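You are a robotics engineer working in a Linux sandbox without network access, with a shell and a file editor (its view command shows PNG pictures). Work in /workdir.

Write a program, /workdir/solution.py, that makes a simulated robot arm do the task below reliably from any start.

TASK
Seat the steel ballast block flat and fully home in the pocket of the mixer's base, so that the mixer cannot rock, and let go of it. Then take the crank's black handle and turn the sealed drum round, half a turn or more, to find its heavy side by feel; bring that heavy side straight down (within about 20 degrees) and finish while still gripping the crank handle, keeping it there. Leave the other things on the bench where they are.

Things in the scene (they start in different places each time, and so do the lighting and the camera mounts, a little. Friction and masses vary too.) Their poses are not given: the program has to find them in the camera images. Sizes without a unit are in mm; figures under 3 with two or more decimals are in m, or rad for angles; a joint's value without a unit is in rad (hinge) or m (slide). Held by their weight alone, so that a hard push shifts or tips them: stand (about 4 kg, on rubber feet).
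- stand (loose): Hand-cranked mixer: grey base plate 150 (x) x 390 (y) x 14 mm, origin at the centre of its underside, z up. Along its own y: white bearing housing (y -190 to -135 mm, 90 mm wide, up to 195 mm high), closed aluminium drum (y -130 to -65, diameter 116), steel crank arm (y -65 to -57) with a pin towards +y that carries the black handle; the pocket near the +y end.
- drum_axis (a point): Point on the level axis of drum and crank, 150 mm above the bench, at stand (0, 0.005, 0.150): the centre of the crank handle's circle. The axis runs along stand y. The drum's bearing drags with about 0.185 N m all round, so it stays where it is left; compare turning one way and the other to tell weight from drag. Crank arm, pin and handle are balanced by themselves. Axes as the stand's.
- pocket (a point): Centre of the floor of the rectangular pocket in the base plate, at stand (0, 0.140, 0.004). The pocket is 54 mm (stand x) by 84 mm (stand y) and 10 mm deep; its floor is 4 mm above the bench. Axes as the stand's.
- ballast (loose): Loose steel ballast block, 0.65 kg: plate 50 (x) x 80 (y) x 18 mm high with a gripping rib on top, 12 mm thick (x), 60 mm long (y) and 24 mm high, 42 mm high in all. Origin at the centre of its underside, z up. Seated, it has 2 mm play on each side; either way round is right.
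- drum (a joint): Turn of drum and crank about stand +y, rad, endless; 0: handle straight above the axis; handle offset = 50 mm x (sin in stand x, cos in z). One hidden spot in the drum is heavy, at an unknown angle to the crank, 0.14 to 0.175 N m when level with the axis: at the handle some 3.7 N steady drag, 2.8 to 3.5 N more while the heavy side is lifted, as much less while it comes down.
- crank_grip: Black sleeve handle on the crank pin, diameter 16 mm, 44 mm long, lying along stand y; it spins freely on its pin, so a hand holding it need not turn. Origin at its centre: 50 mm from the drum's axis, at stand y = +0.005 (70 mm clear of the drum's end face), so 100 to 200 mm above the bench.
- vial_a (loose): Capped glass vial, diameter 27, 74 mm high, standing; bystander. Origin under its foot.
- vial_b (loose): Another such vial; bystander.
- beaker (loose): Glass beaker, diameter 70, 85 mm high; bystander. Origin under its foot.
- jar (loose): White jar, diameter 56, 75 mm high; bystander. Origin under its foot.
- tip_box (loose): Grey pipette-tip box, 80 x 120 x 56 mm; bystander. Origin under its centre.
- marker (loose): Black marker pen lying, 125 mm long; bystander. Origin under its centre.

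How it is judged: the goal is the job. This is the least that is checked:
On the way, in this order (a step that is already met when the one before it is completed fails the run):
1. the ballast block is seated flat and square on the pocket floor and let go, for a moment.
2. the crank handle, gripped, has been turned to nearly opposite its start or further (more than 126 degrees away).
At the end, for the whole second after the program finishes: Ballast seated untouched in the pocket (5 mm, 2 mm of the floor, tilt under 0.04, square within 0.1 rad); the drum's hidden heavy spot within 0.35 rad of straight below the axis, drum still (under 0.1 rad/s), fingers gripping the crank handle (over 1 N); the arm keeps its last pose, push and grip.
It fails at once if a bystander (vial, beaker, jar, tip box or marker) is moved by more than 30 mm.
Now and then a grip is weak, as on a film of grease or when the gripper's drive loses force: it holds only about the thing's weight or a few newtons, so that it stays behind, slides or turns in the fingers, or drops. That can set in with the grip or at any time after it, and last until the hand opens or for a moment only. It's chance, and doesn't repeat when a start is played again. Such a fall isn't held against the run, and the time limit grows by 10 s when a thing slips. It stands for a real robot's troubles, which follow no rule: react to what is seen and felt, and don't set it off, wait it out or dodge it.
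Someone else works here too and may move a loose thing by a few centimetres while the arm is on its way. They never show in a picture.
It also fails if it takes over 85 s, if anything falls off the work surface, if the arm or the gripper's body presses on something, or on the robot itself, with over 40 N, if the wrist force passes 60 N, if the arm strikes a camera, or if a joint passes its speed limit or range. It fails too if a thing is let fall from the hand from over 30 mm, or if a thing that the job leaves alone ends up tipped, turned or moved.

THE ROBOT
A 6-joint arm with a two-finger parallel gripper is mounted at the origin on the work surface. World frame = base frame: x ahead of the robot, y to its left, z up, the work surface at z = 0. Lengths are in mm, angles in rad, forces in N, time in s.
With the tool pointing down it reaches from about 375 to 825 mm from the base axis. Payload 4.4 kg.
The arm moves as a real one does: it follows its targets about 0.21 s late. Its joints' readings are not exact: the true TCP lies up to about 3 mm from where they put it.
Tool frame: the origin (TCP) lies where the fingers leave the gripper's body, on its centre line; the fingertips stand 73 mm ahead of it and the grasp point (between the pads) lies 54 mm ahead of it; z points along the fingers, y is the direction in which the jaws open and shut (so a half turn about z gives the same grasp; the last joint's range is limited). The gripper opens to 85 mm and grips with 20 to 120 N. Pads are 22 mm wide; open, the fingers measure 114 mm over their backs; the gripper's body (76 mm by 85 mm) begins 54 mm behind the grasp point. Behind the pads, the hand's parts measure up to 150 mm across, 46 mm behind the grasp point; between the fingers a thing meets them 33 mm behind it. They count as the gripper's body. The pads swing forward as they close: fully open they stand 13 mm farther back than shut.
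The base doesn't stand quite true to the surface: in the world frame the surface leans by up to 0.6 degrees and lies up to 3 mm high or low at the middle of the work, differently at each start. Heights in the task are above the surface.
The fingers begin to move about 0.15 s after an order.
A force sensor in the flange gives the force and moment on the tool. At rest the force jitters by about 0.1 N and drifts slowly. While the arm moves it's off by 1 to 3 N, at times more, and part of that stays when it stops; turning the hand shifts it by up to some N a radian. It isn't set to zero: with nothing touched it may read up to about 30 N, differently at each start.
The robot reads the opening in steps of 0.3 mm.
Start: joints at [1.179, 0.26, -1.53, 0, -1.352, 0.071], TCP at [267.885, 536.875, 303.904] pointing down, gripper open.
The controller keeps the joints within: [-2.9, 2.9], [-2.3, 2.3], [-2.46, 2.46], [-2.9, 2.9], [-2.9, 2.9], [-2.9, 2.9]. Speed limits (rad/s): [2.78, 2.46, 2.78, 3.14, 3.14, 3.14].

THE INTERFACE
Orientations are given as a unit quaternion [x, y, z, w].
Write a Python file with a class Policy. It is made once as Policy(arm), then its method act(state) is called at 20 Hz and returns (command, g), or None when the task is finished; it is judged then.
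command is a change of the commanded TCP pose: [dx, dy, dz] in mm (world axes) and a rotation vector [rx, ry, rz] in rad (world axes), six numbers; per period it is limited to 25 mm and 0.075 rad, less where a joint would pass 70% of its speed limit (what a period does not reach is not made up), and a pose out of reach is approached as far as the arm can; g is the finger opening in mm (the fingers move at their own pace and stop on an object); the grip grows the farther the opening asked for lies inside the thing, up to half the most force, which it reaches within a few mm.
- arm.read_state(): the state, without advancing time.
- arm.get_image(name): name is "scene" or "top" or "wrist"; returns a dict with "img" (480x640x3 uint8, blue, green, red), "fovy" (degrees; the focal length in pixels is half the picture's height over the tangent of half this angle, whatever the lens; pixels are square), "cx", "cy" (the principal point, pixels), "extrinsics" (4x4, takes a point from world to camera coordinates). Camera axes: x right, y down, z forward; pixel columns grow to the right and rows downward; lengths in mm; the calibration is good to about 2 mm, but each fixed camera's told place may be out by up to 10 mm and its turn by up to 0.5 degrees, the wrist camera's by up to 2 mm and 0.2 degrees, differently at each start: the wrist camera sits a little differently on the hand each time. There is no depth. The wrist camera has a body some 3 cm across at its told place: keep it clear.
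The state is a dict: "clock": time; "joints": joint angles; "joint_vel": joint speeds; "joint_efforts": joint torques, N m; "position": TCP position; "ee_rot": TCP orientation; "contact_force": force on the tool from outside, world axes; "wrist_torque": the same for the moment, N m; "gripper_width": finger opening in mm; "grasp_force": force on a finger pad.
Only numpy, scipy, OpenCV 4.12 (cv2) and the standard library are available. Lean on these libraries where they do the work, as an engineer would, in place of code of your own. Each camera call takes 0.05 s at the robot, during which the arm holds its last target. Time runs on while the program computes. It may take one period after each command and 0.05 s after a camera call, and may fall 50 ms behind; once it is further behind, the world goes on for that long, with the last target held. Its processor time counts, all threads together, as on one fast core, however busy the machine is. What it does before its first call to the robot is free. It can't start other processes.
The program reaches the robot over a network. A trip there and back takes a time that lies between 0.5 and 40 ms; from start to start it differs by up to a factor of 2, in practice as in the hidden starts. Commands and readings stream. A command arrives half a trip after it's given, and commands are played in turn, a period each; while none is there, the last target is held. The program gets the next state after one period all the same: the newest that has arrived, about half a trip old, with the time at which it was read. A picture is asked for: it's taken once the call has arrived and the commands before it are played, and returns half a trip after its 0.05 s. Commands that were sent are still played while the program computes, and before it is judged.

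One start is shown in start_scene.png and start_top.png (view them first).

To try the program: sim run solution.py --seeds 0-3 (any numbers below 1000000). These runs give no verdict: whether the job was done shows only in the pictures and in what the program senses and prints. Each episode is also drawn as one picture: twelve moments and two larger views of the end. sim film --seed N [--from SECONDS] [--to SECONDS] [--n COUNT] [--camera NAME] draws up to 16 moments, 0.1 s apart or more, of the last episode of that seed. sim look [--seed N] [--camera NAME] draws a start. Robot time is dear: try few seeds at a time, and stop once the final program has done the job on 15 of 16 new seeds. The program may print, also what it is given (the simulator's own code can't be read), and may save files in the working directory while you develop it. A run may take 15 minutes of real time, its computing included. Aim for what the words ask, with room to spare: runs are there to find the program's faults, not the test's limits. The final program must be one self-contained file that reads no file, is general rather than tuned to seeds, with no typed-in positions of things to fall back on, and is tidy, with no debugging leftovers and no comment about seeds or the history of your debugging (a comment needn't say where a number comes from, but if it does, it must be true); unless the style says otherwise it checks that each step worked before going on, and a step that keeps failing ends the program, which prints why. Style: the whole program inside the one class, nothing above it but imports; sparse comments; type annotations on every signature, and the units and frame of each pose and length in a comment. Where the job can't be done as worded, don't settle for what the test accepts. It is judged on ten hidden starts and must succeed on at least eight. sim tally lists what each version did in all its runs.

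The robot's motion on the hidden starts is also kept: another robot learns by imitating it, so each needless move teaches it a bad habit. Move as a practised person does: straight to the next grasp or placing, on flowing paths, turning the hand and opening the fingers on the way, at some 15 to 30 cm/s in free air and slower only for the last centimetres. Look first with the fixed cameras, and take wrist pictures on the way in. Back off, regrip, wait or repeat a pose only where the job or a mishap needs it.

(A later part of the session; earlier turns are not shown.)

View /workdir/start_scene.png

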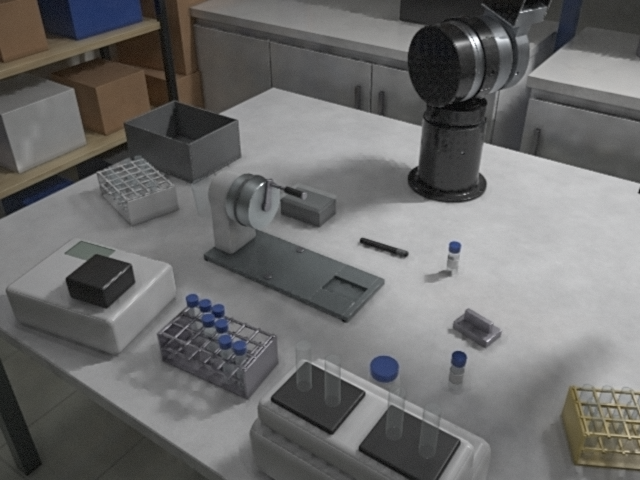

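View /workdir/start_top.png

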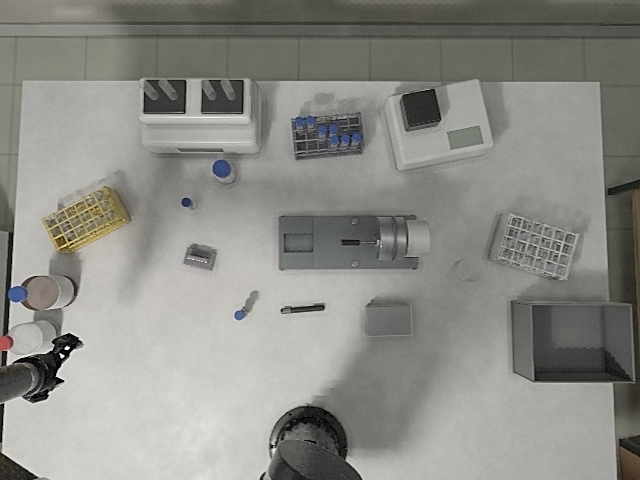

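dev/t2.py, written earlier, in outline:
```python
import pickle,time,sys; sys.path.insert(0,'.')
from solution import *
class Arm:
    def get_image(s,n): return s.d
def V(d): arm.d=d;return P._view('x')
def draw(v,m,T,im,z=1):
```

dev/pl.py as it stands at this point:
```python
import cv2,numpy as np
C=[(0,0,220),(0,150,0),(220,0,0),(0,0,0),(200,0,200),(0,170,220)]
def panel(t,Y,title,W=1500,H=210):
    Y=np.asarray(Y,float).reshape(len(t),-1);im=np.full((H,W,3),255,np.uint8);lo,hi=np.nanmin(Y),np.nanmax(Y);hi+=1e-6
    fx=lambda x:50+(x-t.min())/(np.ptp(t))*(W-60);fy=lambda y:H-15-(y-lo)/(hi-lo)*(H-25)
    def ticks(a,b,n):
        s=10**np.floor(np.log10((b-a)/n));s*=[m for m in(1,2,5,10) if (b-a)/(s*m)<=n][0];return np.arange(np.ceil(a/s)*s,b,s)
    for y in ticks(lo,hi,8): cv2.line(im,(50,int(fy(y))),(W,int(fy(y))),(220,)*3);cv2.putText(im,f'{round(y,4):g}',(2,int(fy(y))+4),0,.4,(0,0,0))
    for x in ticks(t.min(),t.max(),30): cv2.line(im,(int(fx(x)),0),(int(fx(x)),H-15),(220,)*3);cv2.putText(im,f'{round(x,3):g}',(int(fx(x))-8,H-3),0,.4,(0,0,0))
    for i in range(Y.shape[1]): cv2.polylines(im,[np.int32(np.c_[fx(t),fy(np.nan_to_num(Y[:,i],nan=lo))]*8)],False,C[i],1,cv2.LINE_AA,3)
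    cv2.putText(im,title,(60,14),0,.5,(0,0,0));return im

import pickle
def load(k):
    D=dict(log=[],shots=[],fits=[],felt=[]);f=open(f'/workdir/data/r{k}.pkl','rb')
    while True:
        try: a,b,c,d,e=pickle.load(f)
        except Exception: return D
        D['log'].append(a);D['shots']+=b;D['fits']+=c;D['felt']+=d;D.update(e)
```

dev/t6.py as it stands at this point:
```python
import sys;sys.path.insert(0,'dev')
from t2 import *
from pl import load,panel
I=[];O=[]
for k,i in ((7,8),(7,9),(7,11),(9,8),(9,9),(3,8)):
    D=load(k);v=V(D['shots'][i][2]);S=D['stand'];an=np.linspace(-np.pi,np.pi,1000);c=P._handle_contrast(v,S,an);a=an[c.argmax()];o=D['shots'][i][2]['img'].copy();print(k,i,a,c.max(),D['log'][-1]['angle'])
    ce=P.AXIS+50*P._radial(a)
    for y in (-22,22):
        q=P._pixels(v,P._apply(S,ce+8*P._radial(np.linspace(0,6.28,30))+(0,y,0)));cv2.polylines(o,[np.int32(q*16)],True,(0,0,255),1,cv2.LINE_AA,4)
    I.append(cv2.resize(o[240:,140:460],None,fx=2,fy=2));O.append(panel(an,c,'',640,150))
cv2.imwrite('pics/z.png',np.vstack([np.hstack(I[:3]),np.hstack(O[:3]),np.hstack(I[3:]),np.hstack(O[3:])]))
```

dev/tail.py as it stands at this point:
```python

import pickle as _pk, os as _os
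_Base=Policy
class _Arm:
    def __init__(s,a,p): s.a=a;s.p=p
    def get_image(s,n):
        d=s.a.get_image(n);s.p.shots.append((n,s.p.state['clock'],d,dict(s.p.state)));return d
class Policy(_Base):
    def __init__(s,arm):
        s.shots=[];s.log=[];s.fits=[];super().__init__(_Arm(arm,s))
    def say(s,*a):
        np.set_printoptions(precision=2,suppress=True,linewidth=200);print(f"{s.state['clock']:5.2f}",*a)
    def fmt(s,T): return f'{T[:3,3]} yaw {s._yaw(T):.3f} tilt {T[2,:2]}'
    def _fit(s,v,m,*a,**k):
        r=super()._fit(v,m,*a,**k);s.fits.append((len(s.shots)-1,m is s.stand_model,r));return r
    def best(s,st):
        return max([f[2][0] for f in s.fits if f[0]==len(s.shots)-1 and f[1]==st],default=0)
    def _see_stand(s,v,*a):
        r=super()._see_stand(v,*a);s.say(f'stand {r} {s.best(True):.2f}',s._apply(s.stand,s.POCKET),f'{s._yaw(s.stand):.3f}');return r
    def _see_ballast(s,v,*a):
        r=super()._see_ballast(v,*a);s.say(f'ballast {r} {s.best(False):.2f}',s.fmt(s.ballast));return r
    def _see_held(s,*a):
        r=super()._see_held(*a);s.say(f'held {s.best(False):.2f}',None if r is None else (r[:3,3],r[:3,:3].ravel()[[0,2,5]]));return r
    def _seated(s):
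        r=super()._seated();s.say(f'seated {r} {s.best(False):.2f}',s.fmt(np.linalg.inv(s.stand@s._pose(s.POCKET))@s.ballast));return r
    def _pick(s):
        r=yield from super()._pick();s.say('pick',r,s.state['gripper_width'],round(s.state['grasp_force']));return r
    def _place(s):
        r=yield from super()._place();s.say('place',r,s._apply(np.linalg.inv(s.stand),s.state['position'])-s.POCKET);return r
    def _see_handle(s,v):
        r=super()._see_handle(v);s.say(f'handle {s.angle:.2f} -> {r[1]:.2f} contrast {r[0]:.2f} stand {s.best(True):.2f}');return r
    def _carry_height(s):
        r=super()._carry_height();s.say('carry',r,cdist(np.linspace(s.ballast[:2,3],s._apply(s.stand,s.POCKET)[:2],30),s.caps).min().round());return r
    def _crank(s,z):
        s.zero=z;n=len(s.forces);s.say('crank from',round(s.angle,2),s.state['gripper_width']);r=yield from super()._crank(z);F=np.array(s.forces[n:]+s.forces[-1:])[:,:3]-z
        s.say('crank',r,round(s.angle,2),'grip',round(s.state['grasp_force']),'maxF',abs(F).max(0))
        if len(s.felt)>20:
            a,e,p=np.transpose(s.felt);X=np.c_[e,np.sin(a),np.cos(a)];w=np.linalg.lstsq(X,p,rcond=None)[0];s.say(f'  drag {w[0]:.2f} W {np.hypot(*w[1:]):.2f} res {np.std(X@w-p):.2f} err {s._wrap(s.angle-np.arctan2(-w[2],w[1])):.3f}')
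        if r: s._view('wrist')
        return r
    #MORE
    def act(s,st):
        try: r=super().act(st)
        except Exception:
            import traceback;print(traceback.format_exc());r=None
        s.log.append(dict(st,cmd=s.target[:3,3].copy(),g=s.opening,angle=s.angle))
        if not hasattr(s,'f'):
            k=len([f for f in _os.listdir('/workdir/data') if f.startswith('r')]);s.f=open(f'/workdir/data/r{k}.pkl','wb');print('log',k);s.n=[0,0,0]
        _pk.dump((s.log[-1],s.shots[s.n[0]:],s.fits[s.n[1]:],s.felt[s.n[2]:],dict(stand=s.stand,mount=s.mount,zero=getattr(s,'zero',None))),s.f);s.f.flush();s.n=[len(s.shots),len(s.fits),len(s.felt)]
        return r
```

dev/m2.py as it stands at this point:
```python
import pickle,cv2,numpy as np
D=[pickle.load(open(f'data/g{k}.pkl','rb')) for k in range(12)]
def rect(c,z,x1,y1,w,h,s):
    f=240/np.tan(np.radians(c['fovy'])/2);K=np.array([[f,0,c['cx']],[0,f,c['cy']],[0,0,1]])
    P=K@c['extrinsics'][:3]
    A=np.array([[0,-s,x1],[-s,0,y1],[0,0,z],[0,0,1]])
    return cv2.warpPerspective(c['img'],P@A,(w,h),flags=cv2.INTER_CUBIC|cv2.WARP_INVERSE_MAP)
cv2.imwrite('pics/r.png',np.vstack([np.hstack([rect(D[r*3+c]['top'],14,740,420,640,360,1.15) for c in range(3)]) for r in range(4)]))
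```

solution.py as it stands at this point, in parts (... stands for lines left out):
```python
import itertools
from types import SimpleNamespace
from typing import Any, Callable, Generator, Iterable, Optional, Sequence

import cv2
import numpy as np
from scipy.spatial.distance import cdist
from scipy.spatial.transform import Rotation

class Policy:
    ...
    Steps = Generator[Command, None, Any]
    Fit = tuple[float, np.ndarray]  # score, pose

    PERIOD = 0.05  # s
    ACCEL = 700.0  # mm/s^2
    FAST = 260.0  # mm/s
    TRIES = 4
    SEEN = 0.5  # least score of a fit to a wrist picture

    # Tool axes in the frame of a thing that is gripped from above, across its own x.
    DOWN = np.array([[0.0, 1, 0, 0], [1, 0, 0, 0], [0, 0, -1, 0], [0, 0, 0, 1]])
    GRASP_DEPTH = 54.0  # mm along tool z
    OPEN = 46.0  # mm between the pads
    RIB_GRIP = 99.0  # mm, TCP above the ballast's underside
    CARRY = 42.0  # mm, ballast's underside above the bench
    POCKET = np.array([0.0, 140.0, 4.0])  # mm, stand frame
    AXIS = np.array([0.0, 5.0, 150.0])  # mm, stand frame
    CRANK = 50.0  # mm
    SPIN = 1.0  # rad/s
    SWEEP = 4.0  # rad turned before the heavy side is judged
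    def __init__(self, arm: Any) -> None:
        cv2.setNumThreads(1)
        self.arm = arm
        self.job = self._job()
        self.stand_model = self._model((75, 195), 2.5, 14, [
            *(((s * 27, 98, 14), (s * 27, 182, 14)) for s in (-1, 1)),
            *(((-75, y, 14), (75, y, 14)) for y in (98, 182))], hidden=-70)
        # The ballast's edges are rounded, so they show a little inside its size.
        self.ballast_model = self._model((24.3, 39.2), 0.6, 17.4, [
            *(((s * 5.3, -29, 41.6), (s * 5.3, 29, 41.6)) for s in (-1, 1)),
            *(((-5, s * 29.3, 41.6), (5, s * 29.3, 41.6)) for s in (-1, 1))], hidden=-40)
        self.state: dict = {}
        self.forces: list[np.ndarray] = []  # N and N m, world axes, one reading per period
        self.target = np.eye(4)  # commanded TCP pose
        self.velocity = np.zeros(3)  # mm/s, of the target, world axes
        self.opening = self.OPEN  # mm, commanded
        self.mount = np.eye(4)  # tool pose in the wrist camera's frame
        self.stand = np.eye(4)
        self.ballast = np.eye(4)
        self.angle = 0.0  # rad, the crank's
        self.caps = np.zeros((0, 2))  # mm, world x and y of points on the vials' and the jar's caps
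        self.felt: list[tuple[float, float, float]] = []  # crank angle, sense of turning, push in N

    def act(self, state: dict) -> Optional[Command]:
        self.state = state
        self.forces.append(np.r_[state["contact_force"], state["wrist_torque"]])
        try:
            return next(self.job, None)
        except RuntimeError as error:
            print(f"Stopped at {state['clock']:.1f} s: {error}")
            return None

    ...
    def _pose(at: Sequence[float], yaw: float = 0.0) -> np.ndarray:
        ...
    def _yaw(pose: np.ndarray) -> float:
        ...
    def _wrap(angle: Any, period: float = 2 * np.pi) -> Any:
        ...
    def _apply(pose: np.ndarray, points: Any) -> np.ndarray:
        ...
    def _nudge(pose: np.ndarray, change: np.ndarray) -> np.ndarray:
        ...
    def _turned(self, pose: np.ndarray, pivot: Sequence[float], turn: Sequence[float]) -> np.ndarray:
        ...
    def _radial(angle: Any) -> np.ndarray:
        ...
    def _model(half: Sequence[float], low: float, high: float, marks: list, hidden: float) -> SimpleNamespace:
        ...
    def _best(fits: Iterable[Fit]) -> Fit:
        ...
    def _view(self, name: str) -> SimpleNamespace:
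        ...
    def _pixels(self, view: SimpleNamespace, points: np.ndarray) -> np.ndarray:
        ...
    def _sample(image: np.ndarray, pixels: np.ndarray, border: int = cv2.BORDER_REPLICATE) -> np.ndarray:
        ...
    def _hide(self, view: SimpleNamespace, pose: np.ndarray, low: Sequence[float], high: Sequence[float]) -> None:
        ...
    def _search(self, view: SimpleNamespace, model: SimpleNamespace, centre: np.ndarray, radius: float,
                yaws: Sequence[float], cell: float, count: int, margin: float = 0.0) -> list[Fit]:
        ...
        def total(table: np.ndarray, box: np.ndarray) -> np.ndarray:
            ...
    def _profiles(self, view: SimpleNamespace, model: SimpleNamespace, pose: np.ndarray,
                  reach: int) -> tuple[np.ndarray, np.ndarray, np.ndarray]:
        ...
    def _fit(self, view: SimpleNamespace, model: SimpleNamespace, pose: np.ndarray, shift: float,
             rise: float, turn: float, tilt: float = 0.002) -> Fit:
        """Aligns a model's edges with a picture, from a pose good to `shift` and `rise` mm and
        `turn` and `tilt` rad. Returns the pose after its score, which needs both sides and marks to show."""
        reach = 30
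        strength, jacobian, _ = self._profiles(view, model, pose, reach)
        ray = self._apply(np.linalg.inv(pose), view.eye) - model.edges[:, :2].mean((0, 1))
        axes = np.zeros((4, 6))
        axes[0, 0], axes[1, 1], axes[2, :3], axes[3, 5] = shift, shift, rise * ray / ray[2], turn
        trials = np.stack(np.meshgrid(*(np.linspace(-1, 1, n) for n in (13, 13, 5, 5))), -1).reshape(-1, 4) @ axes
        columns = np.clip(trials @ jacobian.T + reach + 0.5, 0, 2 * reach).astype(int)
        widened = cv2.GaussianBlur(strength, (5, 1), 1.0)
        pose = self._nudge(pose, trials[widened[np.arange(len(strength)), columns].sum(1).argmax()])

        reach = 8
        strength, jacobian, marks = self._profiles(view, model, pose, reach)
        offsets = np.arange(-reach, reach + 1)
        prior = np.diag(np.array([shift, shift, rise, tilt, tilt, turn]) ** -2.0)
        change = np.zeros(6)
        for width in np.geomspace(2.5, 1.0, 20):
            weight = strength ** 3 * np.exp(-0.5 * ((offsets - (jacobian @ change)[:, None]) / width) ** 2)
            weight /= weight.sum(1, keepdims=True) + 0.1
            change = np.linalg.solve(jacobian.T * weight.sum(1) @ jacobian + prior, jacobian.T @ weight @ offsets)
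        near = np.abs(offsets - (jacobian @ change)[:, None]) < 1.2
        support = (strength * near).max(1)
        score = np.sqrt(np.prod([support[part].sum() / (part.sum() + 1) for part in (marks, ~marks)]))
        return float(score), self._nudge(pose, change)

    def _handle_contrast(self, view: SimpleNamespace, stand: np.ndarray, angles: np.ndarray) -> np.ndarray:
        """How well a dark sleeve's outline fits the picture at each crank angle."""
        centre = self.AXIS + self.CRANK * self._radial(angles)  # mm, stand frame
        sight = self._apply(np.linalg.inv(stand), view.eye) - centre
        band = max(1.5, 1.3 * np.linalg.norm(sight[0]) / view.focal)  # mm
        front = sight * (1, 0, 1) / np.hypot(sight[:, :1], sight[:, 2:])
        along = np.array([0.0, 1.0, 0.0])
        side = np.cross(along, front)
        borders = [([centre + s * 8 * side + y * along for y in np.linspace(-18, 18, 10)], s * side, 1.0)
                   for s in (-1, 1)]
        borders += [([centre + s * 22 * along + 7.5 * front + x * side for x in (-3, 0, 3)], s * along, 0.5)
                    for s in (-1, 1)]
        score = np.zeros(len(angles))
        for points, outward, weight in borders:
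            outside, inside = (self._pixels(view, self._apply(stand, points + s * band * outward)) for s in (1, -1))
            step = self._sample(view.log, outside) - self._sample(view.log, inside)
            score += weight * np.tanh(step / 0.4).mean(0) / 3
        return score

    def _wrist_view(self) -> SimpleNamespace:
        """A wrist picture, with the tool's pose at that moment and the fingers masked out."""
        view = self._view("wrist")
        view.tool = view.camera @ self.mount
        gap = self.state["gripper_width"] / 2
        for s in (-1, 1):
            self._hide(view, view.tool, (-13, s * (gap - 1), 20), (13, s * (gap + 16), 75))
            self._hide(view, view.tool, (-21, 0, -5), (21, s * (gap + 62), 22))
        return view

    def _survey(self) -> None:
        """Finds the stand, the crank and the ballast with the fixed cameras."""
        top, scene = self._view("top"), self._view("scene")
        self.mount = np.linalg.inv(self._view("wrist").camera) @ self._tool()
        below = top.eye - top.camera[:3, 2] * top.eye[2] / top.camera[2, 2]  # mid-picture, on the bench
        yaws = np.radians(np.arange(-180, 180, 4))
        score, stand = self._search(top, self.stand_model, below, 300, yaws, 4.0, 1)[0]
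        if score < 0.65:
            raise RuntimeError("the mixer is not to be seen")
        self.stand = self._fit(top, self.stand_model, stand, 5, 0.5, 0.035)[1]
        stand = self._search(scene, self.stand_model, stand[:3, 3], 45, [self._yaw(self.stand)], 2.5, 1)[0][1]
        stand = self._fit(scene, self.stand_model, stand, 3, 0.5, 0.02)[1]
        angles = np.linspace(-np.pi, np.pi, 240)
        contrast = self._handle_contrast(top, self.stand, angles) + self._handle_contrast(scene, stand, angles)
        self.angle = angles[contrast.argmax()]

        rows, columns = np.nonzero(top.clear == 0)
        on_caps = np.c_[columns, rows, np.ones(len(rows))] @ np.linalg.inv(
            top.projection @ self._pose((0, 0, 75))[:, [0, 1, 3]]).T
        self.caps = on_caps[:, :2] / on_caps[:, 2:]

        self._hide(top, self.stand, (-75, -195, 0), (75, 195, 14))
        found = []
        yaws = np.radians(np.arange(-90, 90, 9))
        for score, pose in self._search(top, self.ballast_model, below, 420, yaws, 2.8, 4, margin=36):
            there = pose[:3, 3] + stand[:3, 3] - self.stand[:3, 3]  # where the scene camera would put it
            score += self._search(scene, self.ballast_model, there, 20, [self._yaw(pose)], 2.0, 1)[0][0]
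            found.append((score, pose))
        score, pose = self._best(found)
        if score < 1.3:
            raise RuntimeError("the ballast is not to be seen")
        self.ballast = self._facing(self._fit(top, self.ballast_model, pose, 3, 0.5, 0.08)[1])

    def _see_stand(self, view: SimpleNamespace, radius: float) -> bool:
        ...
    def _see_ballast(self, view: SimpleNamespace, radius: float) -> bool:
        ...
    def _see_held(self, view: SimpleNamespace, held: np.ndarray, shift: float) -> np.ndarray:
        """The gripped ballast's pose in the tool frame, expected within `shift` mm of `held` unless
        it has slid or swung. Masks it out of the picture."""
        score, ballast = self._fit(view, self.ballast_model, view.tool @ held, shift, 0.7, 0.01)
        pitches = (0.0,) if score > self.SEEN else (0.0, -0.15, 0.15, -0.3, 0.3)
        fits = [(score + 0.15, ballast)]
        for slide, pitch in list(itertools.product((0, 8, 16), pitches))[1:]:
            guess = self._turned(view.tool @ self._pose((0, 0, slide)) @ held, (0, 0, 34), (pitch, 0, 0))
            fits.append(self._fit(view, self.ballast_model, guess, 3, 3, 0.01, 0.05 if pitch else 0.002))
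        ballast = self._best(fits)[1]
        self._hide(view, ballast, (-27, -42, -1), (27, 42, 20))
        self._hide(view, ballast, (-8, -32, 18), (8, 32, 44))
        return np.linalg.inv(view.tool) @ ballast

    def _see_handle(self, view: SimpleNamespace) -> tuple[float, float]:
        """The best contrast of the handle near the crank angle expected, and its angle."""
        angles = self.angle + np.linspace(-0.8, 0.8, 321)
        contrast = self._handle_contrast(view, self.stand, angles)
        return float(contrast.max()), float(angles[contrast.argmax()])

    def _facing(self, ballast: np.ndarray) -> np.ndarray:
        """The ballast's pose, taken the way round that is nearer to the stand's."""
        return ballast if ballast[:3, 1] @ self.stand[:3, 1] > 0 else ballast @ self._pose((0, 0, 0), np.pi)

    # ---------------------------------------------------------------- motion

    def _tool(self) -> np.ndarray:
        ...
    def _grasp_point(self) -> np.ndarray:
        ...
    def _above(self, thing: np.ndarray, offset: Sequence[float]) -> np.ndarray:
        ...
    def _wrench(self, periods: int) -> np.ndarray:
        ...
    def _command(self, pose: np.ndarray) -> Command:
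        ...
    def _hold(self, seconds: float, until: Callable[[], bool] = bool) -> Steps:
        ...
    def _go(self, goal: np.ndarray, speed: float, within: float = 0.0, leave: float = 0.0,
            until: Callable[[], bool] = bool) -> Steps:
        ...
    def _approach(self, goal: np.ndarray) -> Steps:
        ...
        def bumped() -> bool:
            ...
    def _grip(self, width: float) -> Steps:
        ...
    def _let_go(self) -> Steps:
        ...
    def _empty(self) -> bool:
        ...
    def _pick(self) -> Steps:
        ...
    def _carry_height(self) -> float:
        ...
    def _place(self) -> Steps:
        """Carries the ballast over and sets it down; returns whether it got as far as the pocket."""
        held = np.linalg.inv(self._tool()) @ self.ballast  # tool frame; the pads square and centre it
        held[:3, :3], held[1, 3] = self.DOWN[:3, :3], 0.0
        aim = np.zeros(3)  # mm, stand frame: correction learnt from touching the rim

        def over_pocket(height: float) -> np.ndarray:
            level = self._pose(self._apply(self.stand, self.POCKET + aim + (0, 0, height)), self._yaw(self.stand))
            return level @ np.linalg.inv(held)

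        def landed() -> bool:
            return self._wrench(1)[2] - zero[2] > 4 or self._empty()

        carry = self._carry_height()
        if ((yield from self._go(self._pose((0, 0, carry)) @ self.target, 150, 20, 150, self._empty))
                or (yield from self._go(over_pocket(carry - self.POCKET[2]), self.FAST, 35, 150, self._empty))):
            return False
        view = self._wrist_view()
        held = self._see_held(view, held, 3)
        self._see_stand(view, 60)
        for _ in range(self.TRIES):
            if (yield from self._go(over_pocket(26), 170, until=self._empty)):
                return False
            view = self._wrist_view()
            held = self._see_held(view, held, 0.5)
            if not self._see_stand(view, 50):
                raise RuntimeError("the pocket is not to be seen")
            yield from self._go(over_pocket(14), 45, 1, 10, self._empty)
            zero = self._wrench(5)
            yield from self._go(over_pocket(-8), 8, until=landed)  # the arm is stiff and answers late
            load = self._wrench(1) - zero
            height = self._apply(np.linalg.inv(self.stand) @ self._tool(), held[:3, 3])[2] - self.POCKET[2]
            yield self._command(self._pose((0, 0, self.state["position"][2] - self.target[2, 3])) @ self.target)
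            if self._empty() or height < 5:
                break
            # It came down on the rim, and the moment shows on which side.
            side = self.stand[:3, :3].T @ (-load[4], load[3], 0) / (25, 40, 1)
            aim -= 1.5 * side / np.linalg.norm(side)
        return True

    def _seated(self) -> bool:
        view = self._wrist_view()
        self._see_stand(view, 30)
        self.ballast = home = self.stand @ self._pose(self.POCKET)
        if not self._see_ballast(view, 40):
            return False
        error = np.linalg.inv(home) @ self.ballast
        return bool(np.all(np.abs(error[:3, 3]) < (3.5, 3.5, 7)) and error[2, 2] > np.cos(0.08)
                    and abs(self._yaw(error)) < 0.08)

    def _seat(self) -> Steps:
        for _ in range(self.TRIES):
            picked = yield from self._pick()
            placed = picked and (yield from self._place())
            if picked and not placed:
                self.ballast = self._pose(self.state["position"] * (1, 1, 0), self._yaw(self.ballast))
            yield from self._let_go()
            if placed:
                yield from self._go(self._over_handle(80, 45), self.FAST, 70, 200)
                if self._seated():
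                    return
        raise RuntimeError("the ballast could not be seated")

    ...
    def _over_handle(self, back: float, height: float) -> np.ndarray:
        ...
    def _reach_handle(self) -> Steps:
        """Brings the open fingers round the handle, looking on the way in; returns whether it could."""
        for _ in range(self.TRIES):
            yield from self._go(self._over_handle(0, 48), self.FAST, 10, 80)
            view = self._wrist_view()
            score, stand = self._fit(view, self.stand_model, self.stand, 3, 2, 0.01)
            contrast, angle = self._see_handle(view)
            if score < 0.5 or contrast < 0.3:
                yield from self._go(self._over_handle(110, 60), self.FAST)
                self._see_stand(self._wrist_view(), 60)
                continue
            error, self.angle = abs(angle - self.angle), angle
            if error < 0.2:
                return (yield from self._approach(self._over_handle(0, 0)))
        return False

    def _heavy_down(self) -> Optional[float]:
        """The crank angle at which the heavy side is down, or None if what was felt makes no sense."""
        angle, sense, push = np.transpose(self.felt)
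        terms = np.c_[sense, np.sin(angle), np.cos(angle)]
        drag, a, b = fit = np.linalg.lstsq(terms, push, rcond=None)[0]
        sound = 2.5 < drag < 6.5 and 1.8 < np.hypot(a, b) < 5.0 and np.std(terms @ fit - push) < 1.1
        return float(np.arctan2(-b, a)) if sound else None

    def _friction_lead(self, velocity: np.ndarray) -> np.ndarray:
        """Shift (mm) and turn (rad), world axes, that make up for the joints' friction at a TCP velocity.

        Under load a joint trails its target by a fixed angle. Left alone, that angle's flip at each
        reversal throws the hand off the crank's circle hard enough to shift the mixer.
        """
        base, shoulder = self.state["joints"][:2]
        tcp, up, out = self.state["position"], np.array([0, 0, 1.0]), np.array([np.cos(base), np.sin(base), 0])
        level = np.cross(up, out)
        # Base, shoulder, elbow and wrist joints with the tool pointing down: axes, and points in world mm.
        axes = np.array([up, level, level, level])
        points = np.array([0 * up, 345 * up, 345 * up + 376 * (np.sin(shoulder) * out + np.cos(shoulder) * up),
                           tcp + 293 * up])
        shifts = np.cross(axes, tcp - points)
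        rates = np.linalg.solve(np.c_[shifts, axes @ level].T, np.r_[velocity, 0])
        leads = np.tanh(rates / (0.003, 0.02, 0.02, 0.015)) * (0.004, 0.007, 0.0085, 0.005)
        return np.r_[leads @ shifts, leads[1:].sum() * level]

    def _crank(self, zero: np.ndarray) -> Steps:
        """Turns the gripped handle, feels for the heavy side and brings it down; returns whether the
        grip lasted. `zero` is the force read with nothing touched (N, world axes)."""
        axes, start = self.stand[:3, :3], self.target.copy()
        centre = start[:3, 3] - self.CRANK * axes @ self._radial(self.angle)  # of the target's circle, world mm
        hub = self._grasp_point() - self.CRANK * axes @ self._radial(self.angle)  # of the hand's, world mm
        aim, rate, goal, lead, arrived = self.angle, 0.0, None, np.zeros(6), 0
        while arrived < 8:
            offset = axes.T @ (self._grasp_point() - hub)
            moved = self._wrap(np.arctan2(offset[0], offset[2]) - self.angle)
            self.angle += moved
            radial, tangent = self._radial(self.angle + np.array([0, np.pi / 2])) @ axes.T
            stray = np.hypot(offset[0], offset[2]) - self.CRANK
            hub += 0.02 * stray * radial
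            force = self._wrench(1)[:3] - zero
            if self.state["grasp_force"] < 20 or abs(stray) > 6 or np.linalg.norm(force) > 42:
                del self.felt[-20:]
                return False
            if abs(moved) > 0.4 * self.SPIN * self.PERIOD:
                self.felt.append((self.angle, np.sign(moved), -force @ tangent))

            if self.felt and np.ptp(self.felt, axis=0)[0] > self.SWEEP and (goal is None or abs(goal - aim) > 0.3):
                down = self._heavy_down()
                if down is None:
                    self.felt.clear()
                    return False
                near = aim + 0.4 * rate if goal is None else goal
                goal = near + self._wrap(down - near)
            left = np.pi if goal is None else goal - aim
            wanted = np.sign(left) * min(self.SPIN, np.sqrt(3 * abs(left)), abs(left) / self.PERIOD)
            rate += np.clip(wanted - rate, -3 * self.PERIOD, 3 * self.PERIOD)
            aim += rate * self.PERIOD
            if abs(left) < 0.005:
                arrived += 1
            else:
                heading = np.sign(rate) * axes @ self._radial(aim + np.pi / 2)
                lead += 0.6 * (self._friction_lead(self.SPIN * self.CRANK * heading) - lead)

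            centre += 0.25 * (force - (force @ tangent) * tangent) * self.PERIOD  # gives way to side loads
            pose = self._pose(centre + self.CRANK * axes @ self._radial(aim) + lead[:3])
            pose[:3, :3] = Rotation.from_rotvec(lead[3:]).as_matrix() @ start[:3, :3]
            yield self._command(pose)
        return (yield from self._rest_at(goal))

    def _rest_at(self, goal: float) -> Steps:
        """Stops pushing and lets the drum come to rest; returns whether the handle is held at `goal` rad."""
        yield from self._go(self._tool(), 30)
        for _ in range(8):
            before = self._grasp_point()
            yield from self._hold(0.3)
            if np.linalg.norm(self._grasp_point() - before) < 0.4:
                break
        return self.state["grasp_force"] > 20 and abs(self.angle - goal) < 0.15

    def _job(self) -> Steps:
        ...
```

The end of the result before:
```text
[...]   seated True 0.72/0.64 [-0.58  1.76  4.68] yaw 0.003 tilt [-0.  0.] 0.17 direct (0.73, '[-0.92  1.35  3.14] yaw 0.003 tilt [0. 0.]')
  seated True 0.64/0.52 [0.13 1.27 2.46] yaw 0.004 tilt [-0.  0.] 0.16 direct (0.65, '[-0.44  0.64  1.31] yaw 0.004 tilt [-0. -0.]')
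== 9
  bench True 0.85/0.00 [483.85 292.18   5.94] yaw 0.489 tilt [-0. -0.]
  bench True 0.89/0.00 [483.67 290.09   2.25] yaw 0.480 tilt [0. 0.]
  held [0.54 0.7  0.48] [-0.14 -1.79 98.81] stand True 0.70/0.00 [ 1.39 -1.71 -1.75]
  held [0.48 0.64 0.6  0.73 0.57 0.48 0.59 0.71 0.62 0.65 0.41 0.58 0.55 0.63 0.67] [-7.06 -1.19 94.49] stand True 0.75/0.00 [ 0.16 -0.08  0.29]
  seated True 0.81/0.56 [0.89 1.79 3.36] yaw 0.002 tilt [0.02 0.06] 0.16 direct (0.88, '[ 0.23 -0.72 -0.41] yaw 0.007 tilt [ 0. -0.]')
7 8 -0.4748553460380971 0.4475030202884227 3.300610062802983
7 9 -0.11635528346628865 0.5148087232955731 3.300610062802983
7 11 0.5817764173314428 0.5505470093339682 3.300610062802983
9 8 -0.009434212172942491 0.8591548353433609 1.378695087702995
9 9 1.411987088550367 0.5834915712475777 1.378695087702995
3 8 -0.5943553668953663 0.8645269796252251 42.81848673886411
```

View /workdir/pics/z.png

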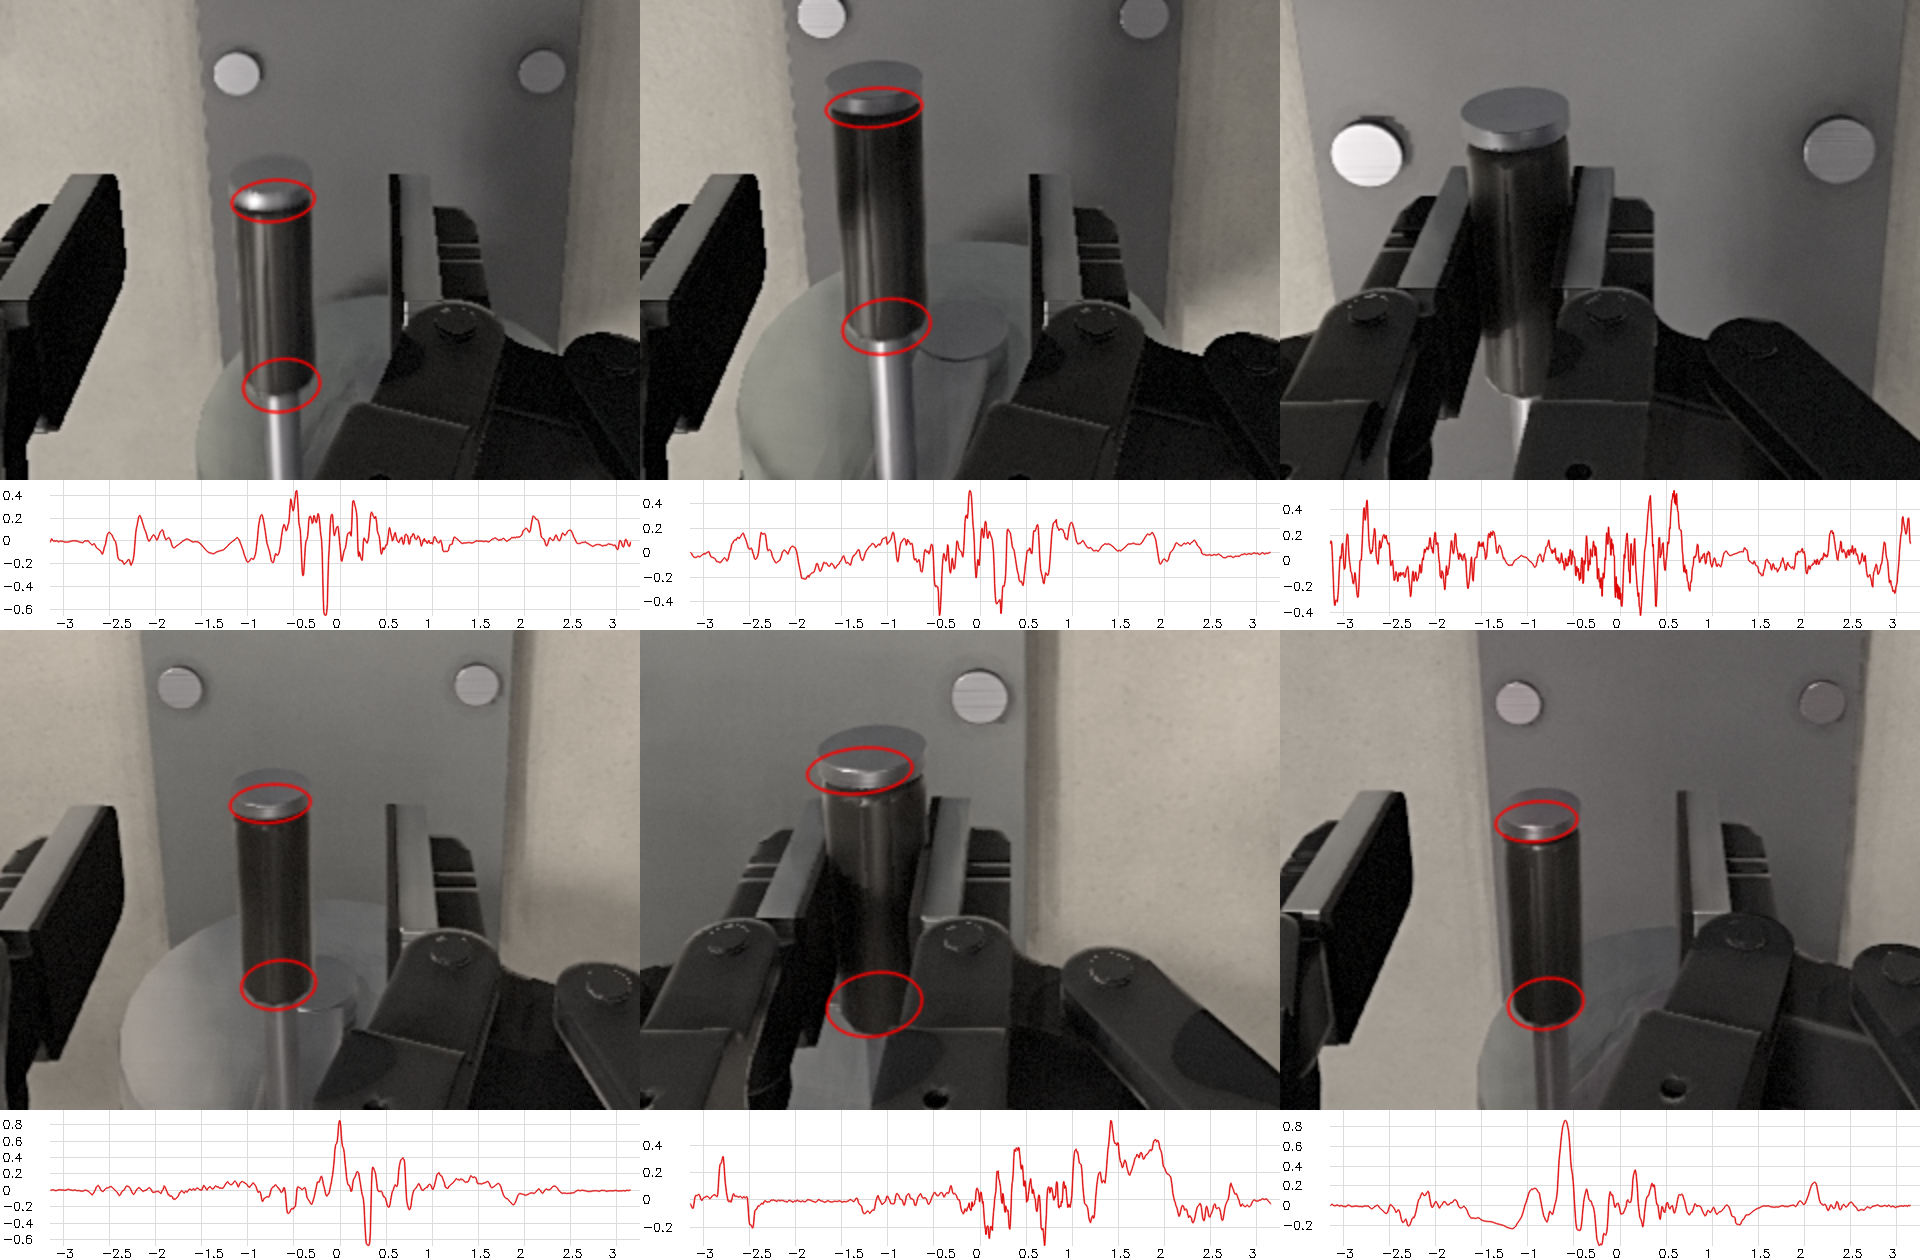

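```bash
cd /workdir; python3 - <<'E'
s=open('solution.py').read()
def rep(a,b):
    global s
    assert a in s,a
    s=s.replace(a,b)
def cut(a,b,new):
    global s
    i=s.index(a);j=s.index(b,i) if b else len(s);s=s[:i]+new+s[j:]
cut("        score = np.sqrt(np.prod(","\n    def _handle_contrast","""        lacking = np.maximum(0.45 - support[marks], -0.1).sum() / (marks.sum() + 3)
        return float(support.mean() - max(lacking, 0)), self._nudge(pose, change)
""")
rep("Returns the pose after its score, which needs both sides and marks to show.","The score is the mean edge strength, less if the marks don't show.")
rep("SEEN = 0.5 ","SEEN = 0.55 ")
cut("    def _handle_contrast","    def _wrist_view",'''    def _handle_contrast(self, view: SimpleNamespace, stand: np.ndarray, centres: np.ndarray) -> np.ndarray:
        """How well the dark sleeve's outline fits the picture at each centre (mm, stand frame)."""
        sight = self._apply(np.linalg.inv(stand), view.eye) - centres
        band = max(1.5, 1.3 * np.linalg.norm(sight[0]) / view.focal)  # mm
        front = sight * (1, 0, 1) / np.hypot(sight[:, :1], sight[:, 2:])
        along = np.array([0.0, 1.0, 0.0])
        side = np.cross(along, front)
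        borders = [([centres + s * 7.7 * side + y * along for y in np.linspace(-18, 18, 10)], s * side, 1.0)
                   for s in (-1, 1)]
        borders += [([centres + s * 21.3 * along + 7 * front + x * side for x in (-3, 0, 3)], s * along, 0.5)
                    for s in (-1, 1)]
        score = np.zeros(len(centres))
        for points, outward, weight in borders:
            outside, *inside = (self._pixels(view, self._apply(stand, points + k * band * outward))
                                for k in (1, -0.6, -1.2))
            step = self._sample(view.log, outside) - np.min([self._sample(view.log, at) for at in inside], 0)
            score += weight * (np.tanh(step / 0.4) * self._sample(view.clear, outside)).mean(0) / 3
        return score

''')
rep('''        angles = np.linspace(-np.pi, np.pi, 240)
        contrast = self._handle_contrast(top, self.stand, angles) + self._handle_contrast(scene, stand, angles)
''','''        angles = np.linspace(-np.pi, np.pi, 240)
        centres = self.AXIS + self.CRANK * self._radial(angles)
        contrast = self._handle_contrast(top, self.stand, centres) + self._handle_contrast(scene, stand, centres)
''')
rep("self._handle_contrast(view, self.stand, angles)","self._handle_contrast(view, self.stand, self.AXIS + self.CRANK * self._radial(angles))")
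rep("    def _facing(",'''    def _see_slide(self) -> float:
        """How far the gripped handle sits above the middle of the pads, in mm."""
        view = self._wrist_view()
        x, _, z = self._apply(np.linalg.inv(self.stand) @ view.tool, (0, 0, self.GRASP_DEPTH))
        slides = np.linspace(-22, 30, 53)
        centres = (x, self.AXIS[1], z) + np.outer(slides, (0, 0, 1))
        return float(slides[self._handle_contrast(view, self.stand, centres).argmax()])

    def _facing(''')
rep("fits = [(score + 0.15, ballast)]","fits = [(score + 0.12, ballast)]")
rep("pitches = (0.0,) if score > self.SEEN","pitches = (0.0,) if score > 0.6")
rep("returns whether it got as far as the pocket.","returns whether it met the pocket's floor.")
rep('''            if self._empty() or height < 5:
                break
''','''            if self._empty() or height < 5:
                return not self._empty()
''')
rep('''np.linalg.norm(side)
        return True''','''np.linalg.norm(side)
        return False''')
cut("        self.ballast = home =","    def _seat(",'''        home = self.stand @ self._pose(self.POCKET)
        score, self.ballast = self._fit(view, self.ballast_model, home, 5, 2, 0.06)
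        error = np.linalg.inv(home) @ self.ballast
        return score > self.SEEN and np.abs(error[:2, 3]).max() < 3.5 and abs(self._yaw(error)) < 0.08

''')
rep("score < 0.5 or contrast < 0.3","score < self.SEEN or contrast < 0.35")
rep("            error, self.angle = abs(angle - self.angle), angle\n            if error < 0.2:","            error, self.angle = abs(angle - self.angle), angle\n            if error < 0.25:")
rep('''        self.state = state
''','''        if self.state:
            moved = (state["joints"] - self.state["joints"])[[0, 1, 2, 4]] * (1, 1, -1, -1)
            self.last_sense = np.clip(self.last_sense + moved / 0.002, -1, 1)
        self.state = state
''')
rep("        self.opening = self.OPEN  #","        self.last_sense = np.zeros(4)  # which way base, shoulder, elbow and wrist last turned, -1 to 1\n        self.opening = self.OPEN  #")
rep("def _friction_lead(self, velocity: np.ndarray)","def _friction_lead(self, velocity: np.ndarray, taken_up: np.ndarray)")
rep("hard enough to shift the mixer.\n","hard enough to shift the mixer.\n        `taken_up` is the share of it that each joint's drive had made up for before the load came.\n")
rep("leads = np.tanh(rates / (0.003, 0.02, 0.02, 0.015)) *","leads = (np.tanh(rates / (0.003, 0.02, 0.02, 0.015)) - taken_up) *")
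rep("self._friction_lead(self.SPIN * self.CRANK * heading)","self._friction_lead(self.SPIN * self.CRANK * heading, taken_up)")
rep('''        aim, rate, goal, lead, arrived = self.angle, 0.0, None, np.zeros(6), 0
''','''        lead, taken_up = np.zeros(6), 0.7 * self.last_sense
        aims = deque([self.angle] * 6, 6)  # rad, as commanded during the arm's delay
        aim, rate, trail, goal, arrived = self.angle, 0.0, 0.0, None, 0
''')
cut("            if self.felt and np.ptp","            wanted = np.sign","""            if goal is None or abs(goal + trail - aim) > 0.15:
                trail += 0.25 * (aims[0] - self.angle - trail)
                if self.felt and np.ptp(self.felt, axis=0)[0] > self.SWEEP:
                    down = self._heavy_down()
                    if down is None:
                        self.felt.clear()
                        return False
                    near = aim + 0.4 * rate if goal is None else goal
                    goal = near + self._wrap(down - near)
            left = np.pi if goal is None else goal + trail - aim
""")
rep("            aim += rate * self.PERIOD\n","            aim += rate * self.PERIOD\n            aims.append(aim)\n")
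rep("np.clip(wanted - rate, -3 * self.PERIOD, 3 * self.PERIOD)","np.clip(wanted - rate, -2 * self.PERIOD, 2 * self.PERIOD)")
rep("np.sqrt(3 * abs(left))","np.sqrt(2.5 * abs(left))")
rep("np.linalg.norm(force) > 42","np.linalg.norm(force) > 46")
rep("import itertools\n","import itertools\nfrom collections import deque\n")
rep('return self.state["grasp_force"] > 20 and abs(self.angle - goal) < 0.15','''if abs(self.angle - goal) > 0.15 or abs(self._see_slide()) > 10:
            return False
        yield self._command(self.target)
        return self.state["grasp_force"] > 20''')
open('solution.py','w').write(s)
s=open('dev/tail.py').read()
s=s.replace("        if r: s._view('wrist')\n","").replace("    #MORE","    def _see_slide(s):\n        r=super()._see_slide();s.say('slide',r);return r\n    #MORE").replace("s.say('crank from',","s.say('crank from',s.last_sense,")
open('dev/tail.py','w').write(s)
E
cat > dev/t6.py <<'E'
import sys;sys.path.insert(0,'dev')
from t2 import *
from pl import load,panel
for k,i in ((7,8),(7,9),(9,8),(3,8),(2,8),(1,8),(5,8)):
    D=load(k);P.mount=D['mount'];arm.d=D['shots'][i][2];P.state=D['shots'][i][3];v=P._wrist_view();S=D['stand'];an=np.linspace(-1.4,1.4,500);c=P._handle_contrast(v,S,P.AXIS+50*P._radial(an));a=an[c.argmax()];print(k,i,a.round(3),c.max().round(2),c[abs(an-a)>.2].max().round(2))
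for k,i in ((7,11),(9,9)):
    D=load(k);P.mount=D['mount'];arm.d=D['shots'][i][2];P.state=D['shots'][i][3];P.stand=D['stand'];print(P._see_slide())
for k in range(12):
    d=pickle.load(open(f'data/g{k}.pkl','rb'))
    arm.get_image=lambda n:d[n];P.state=d['state'];t=time.time();P._survey();print(k,round(time.time()-t,2),round(P.angle,2),fmt(P.ballast),fmt(P.stand))
E
export OMP_NUM_THREADS=1; python3 dev/t6.py; python3 dev/t5.py 1 2 3 5 6 7 8 9
```

```text
7 8 -0.828 0.16 0.13
7 9 -0.093 0.42 0.25
9 8 -0.008 0.46 0.2
3 8 -0.603 0.4 0.12
2 8 0.609 0.33 0.13
1 8 0.317 0.43 0.22
5 8 0.334 0.41 0.23
-7.0
-9.0
0 0.25 0.14 [527.86 367.57  -0.52] yaw 0.331 tilt [0. 0.] [594.76 -98.84   0.67] yaw -0.300 tilt [0. 0.]
1 0.25 0.12 [461.03 330.98  -0.47] yaw -0.153 tilt [0. 0.] [573.18   7.75  -0.43] yaw 0.269 tilt [0. 0.]
2 0.25 0.28 [442.58 313.88  -0.48] yaw -0.433 tilt [-0.  0.] [ 548.35 -113.48    0.26] yaw 0.049 tilt [0. 0.]
3 0.25 -0.28 [507.31 351.23  -0.52] yaw -0.602 tilt [-0.  0.] [570.02 -95.06   0.65] yaw -0.247 tilt [0. 0.]
4 0.23 0.54 [493.74 312.04  -0.46] yaw -0.470 tilt [0. 0.] [607.28 -66.64   0.32] yaw -0.257 tilt [0. 0.]
5 0.27 -0.59 [438.1  316.3   -0.52] yaw -0.635 tilt [-0.  0.] [603.07 -27.63  -0.43] yaw -0.135 tilt [0. 0.]
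6 0.34 0.28 [535.21 331.34   0.28] yaw -0.232 tilt [0. 0.] [581.13 -95.21  -0.38] yaw -0.068 tilt [0. 0.]
7 0.29 0.35 [459.95 353.39   0.02] yaw 0.507 tilt [0. 0.] [590.45 -16.51   0.25] yaw -0.160 tilt [0. 0.]
8 0.27 -0.57 [528.49 308.28   0.27] yaw -0.199 tilt [-0.  0.] [567.12  -5.56  -0.42] yaw 0.171 tilt [0. 0.]
9 0.27 -0.62 [520.23 367.1    0.24] yaw 0.578 tilt [ 0. -0.] [619.3  -95.82  -0.39] yaw 0.164 tilt [0. 0.]
10 0.26 0.64 [433.09 358.84  -0.5 ] yaw -0.525 tilt [-0.  0.] [539.08 -70.16  -0.4 ] yaw -0.277 tilt [0. 0.]
11 0.28 -0.01 [486.1  295.41   0.27] yaw 0.419 tilt [-0.  0.] [ 614.12 -108.54   -0.4 ] yaw -0.216 tilt [0. 0.]
== 1
  bench True 1.03/0.00 [425.26 339.63  -4.14] yaw -0.468 tilt [0. 0.]
  bench True 0.83/0.00 [425.38 339.56  -4.  ] yaw -0.460 tilt [-0. -0.]
  held [0.88 0.92 0.63] [ 1.28 -0.42 97.28] stand True 0.81/0.00 [-2.18  1.79  3.35]
  held [0.9  0.86 0.71] [ 1.85  0.42 95.25] stand True 0.77/0.00 [-0.34 -0.51 -0.53]
  seated True 0.84/0.58 [0.67 2.01 5.7 ] yaw -0.003 tilt [0.02 0.07] 0.16 direct (1.08, '[-0.17  0.01  1.92] yaw 0.000 tilt [0. 0.]')
== 2
  bench True 0.92/0.00 [494.64 312.16  -1.14] yaw -0.450 tilt [ 0. -0.]
  bench True 0.95/0.00 [494.31 312.82  -1.69] yaw -0.455 tilt [-0. -0.]
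  held [0.85 0.65 0.73] [ 2.15 -0.54 96.57] stand True 0.82/0.00 [ 0.47 -1.58 -2.03]
  held [0.78 0.69 0.63] [ 2.44 -0.42 95.42] stand True 0.88/0.00 [-0.09 -0.24  0.13]
  seated True 0.84/0.68 [-0.28  1.07  1.51] yaw -0.012 tilt [0.   0.04] 0.16 direct (0.88, '[-0.54 -0.05 -0.1 ] yaw -0.008 tilt [-0.  0.]')
== 3
  bench True 0.80/0.00 [434.97 314.4    0.99] yaw -0.638 tilt [-0.  0.]
  bench True 0.87/0.00 [435.24 314.99   1.18] yaw -0.638 tilt [0. 0.]
  held [0.94 0.94 0.68] [ 1.04 -0.07 98.41] stand True 0.76/0.00 [-0.07 -0.23  1.48]
  held [0.86 0.87 0.67] [ 1.02  0.12 99.05] stand True 0.80/0.00 [ 0.4  -0.03  1.75]
  seated True 0.84/0.41 [0.86 1.96 2.26] yaw 0.004 tilt [0. 0.] 0.15 direct (0.94, '[0.85 1.72 1.22] yaw 0.004 tilt [0. 0.]')
== 5
  bench True 0.86/0.00 [537.08 334.16   1.04] yaw -0.239 tilt [ 0. -0.]
  bench True 0.93/0.00 [536.77 335.59   2.63] yaw -0.235 tilt [-0. -0.]
  held [0.69 0.66 0.72] [ 1.4  -0.02 98.89] stand True 0.84/0.00 [-0.61  0.77  0.29]
  held [0.68 0.6  0.6 ] [ 1.5   0.24 97.73] stand True 0.84/0.00 [0.   0.13 0.68]
  seated True 0.85/0.69 [-0.21 -1.5  -0.24] yaw 0.012 tilt [0. 0.] 0.15 direct (0.98, '[-0.18 -1.54 -0.2 ] yaw 0.012 tilt [-0. -0.]')
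== 6
  bench True 0.78/0.14 [488.33 351.24  -2.52] yaw 0.586 tilt [-0. -0.]
  bench True 0.76/0.00 [487.83 352.28  -0.82] yaw 0.601 tilt [0. 0.]
  held [0.9  0.91 0.47] [-0.38  0.59 98.38] stand True 0.69/0.43 [-0.5   0.96 -1.73]
  held [0.79 0.8  0.34] [-0.55  0.7  99.18] stand True 0.86/0.00 [ 0.02  0.29 -1.01]
  seated True 0.83/0.46 [-0.28 -0.58 -1.11] yaw -0.002 tilt [-0.03 -0.03] 0.16 direct (0.8, '[ 0.23 -0.76 -1.28] yaw 0.003 tilt [-0. -0.]')
  seated True 0.86/0.23 [ 1.23  0.88 -0.9 ] yaw 0.001 tilt [-0.  0.] 0.16 direct (1.0, '[ 1.14  0.9  -0.85] yaw 0.000 tilt [-0. -0.]')
  seated True 0.83/0.34 [-0.77  2.59  0.02] yaw 0.005 tilt [-0.02  0.06] 0.17 direct (0.82, '[-0.25  0.73 -1.1 ] yaw -0.002 tilt [-0.  0.]')
  seated True 0.83/0.65 [-0.09  1.66  2.95] yaw -0.000 tilt [-0.  0.] 0.18 direct (0.91, '[-0.01  0.9   1.23] yaw 0.000 tilt [-0. -0.]')
  seated True 0.81/0.20 [-0.16  0.95 -1.67] yaw -0.008 tilt [0. 0.] 0.17 direct (0.84, '[-0.06  0.44 -2.37] yaw -0.006 tilt [ 0. -0.]')
== 7
  bench True 0.93/0.00 [532.58 325.69  -0.81] yaw -0.171 tilt [ 0. -0.]
  bench True 1.04/0.00 [532.07 327.06  -1.42] yaw -0.177 tilt [ 0. -0.]
  held [1.02 0.8  0.81] [ 1.4  -0.88 97.69] stand True 0.78/0.57 [-0.85  0.25 -1.23]
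  held [0.87 0.85 0.67] [ 1.34 -0.89 97.64] stand True 0.89/0.00 [-0.48 -0.11 -1.13]
  seated True 0.85/0.70 [-0.43 -0.08  2.68] yaw -0.002 tilt [0. 0.] 0.15 direct (1.0, '[-0.37  0.06  3.16] yaw -0.002 tilt [0. 0.]')
== 8
  bench True 0.85/0.48 [461.02 356.09   4.37] yaw 0.456 tilt [-0. -0.]
  bench True 0.92/0.00 [461.11 356.52   3.07] yaw 0.450 tilt [ 0. -0.]
  held [0.81 0.76 0.56] [ 1.28 -0.82 98.11] stand True 0.81/0.00 [-1.29  0.6   2.59]
  held [0.76 0.65 0.58] [ 1.23 -0.86 98.07] stand True 0.77/0.00 [-0.    0.16 -0.07]
  seated True 0.84/0.28 [-1.42  1.36  2.92] yaw 0.008 tilt [-0.  0.] 0.14 direct (0.91, '[-1.5   1.28  2.07] yaw 0.007 tilt [0. 0.]')
  seated True 0.85/0.36 [-1.25  0.2   3.57] yaw 0.008 tilt [-0.  0.] 0.16 direct (0.94, '[-1.28 -0.19  2.84] yaw 0.008 tilt [ 0. -0.]')
  seated True 0.81/0.57 [-1.37  1.04  2.14] yaw 0.007 tilt [-0.  0.] 0.14 direct (0.86, '[-1.29  1.09  2.35] yaw 0.008 tilt [ 0. -0.]')
  seated True 0.79/0.66 [-0.69  1.65  4.21] yaw 0.003 tilt [-0.  0.] 0.16 direct (0.82, '[-0.92  1.35  3.14] yaw 0.003 tilt [0. 0.]')
  seated True 0.76/0.62 [-0.31  0.78  1.55] yaw 0.004 tilt [-0.  0.] 0.14 direct (0.76, '[-0.44  0.64  1.31] yaw 0.004 tilt [-0. -0.]')
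== 9
  bench True 0.96/0.00 [483.85 292.18   5.94] yaw 0.489 tilt [-0. -0.]
  bench True 1.00/0.00 [483.67 290.09   2.25] yaw 0.480 tilt [0. 0.]
  held [0.9  1.   0.74] [-0.08 -1.71 98.76] stand True 0.76/0.00 [ 1.39 -1.71 -1.75]
  held [0.71 0.69 0.6 ] [-0.16 -1.51 99.59] stand True 0.80/0.00 [ 0.12 -0.23  0.22]
  seated True 0.86/0.54 [0.89 1.79 3.36] yaw 0.002 tilt [0.02 0.06] 0.14 direct (0.99, '[ 0.23 -0.72 -0.41] yaw 0.007 tilt [ 0. -0.]')
```

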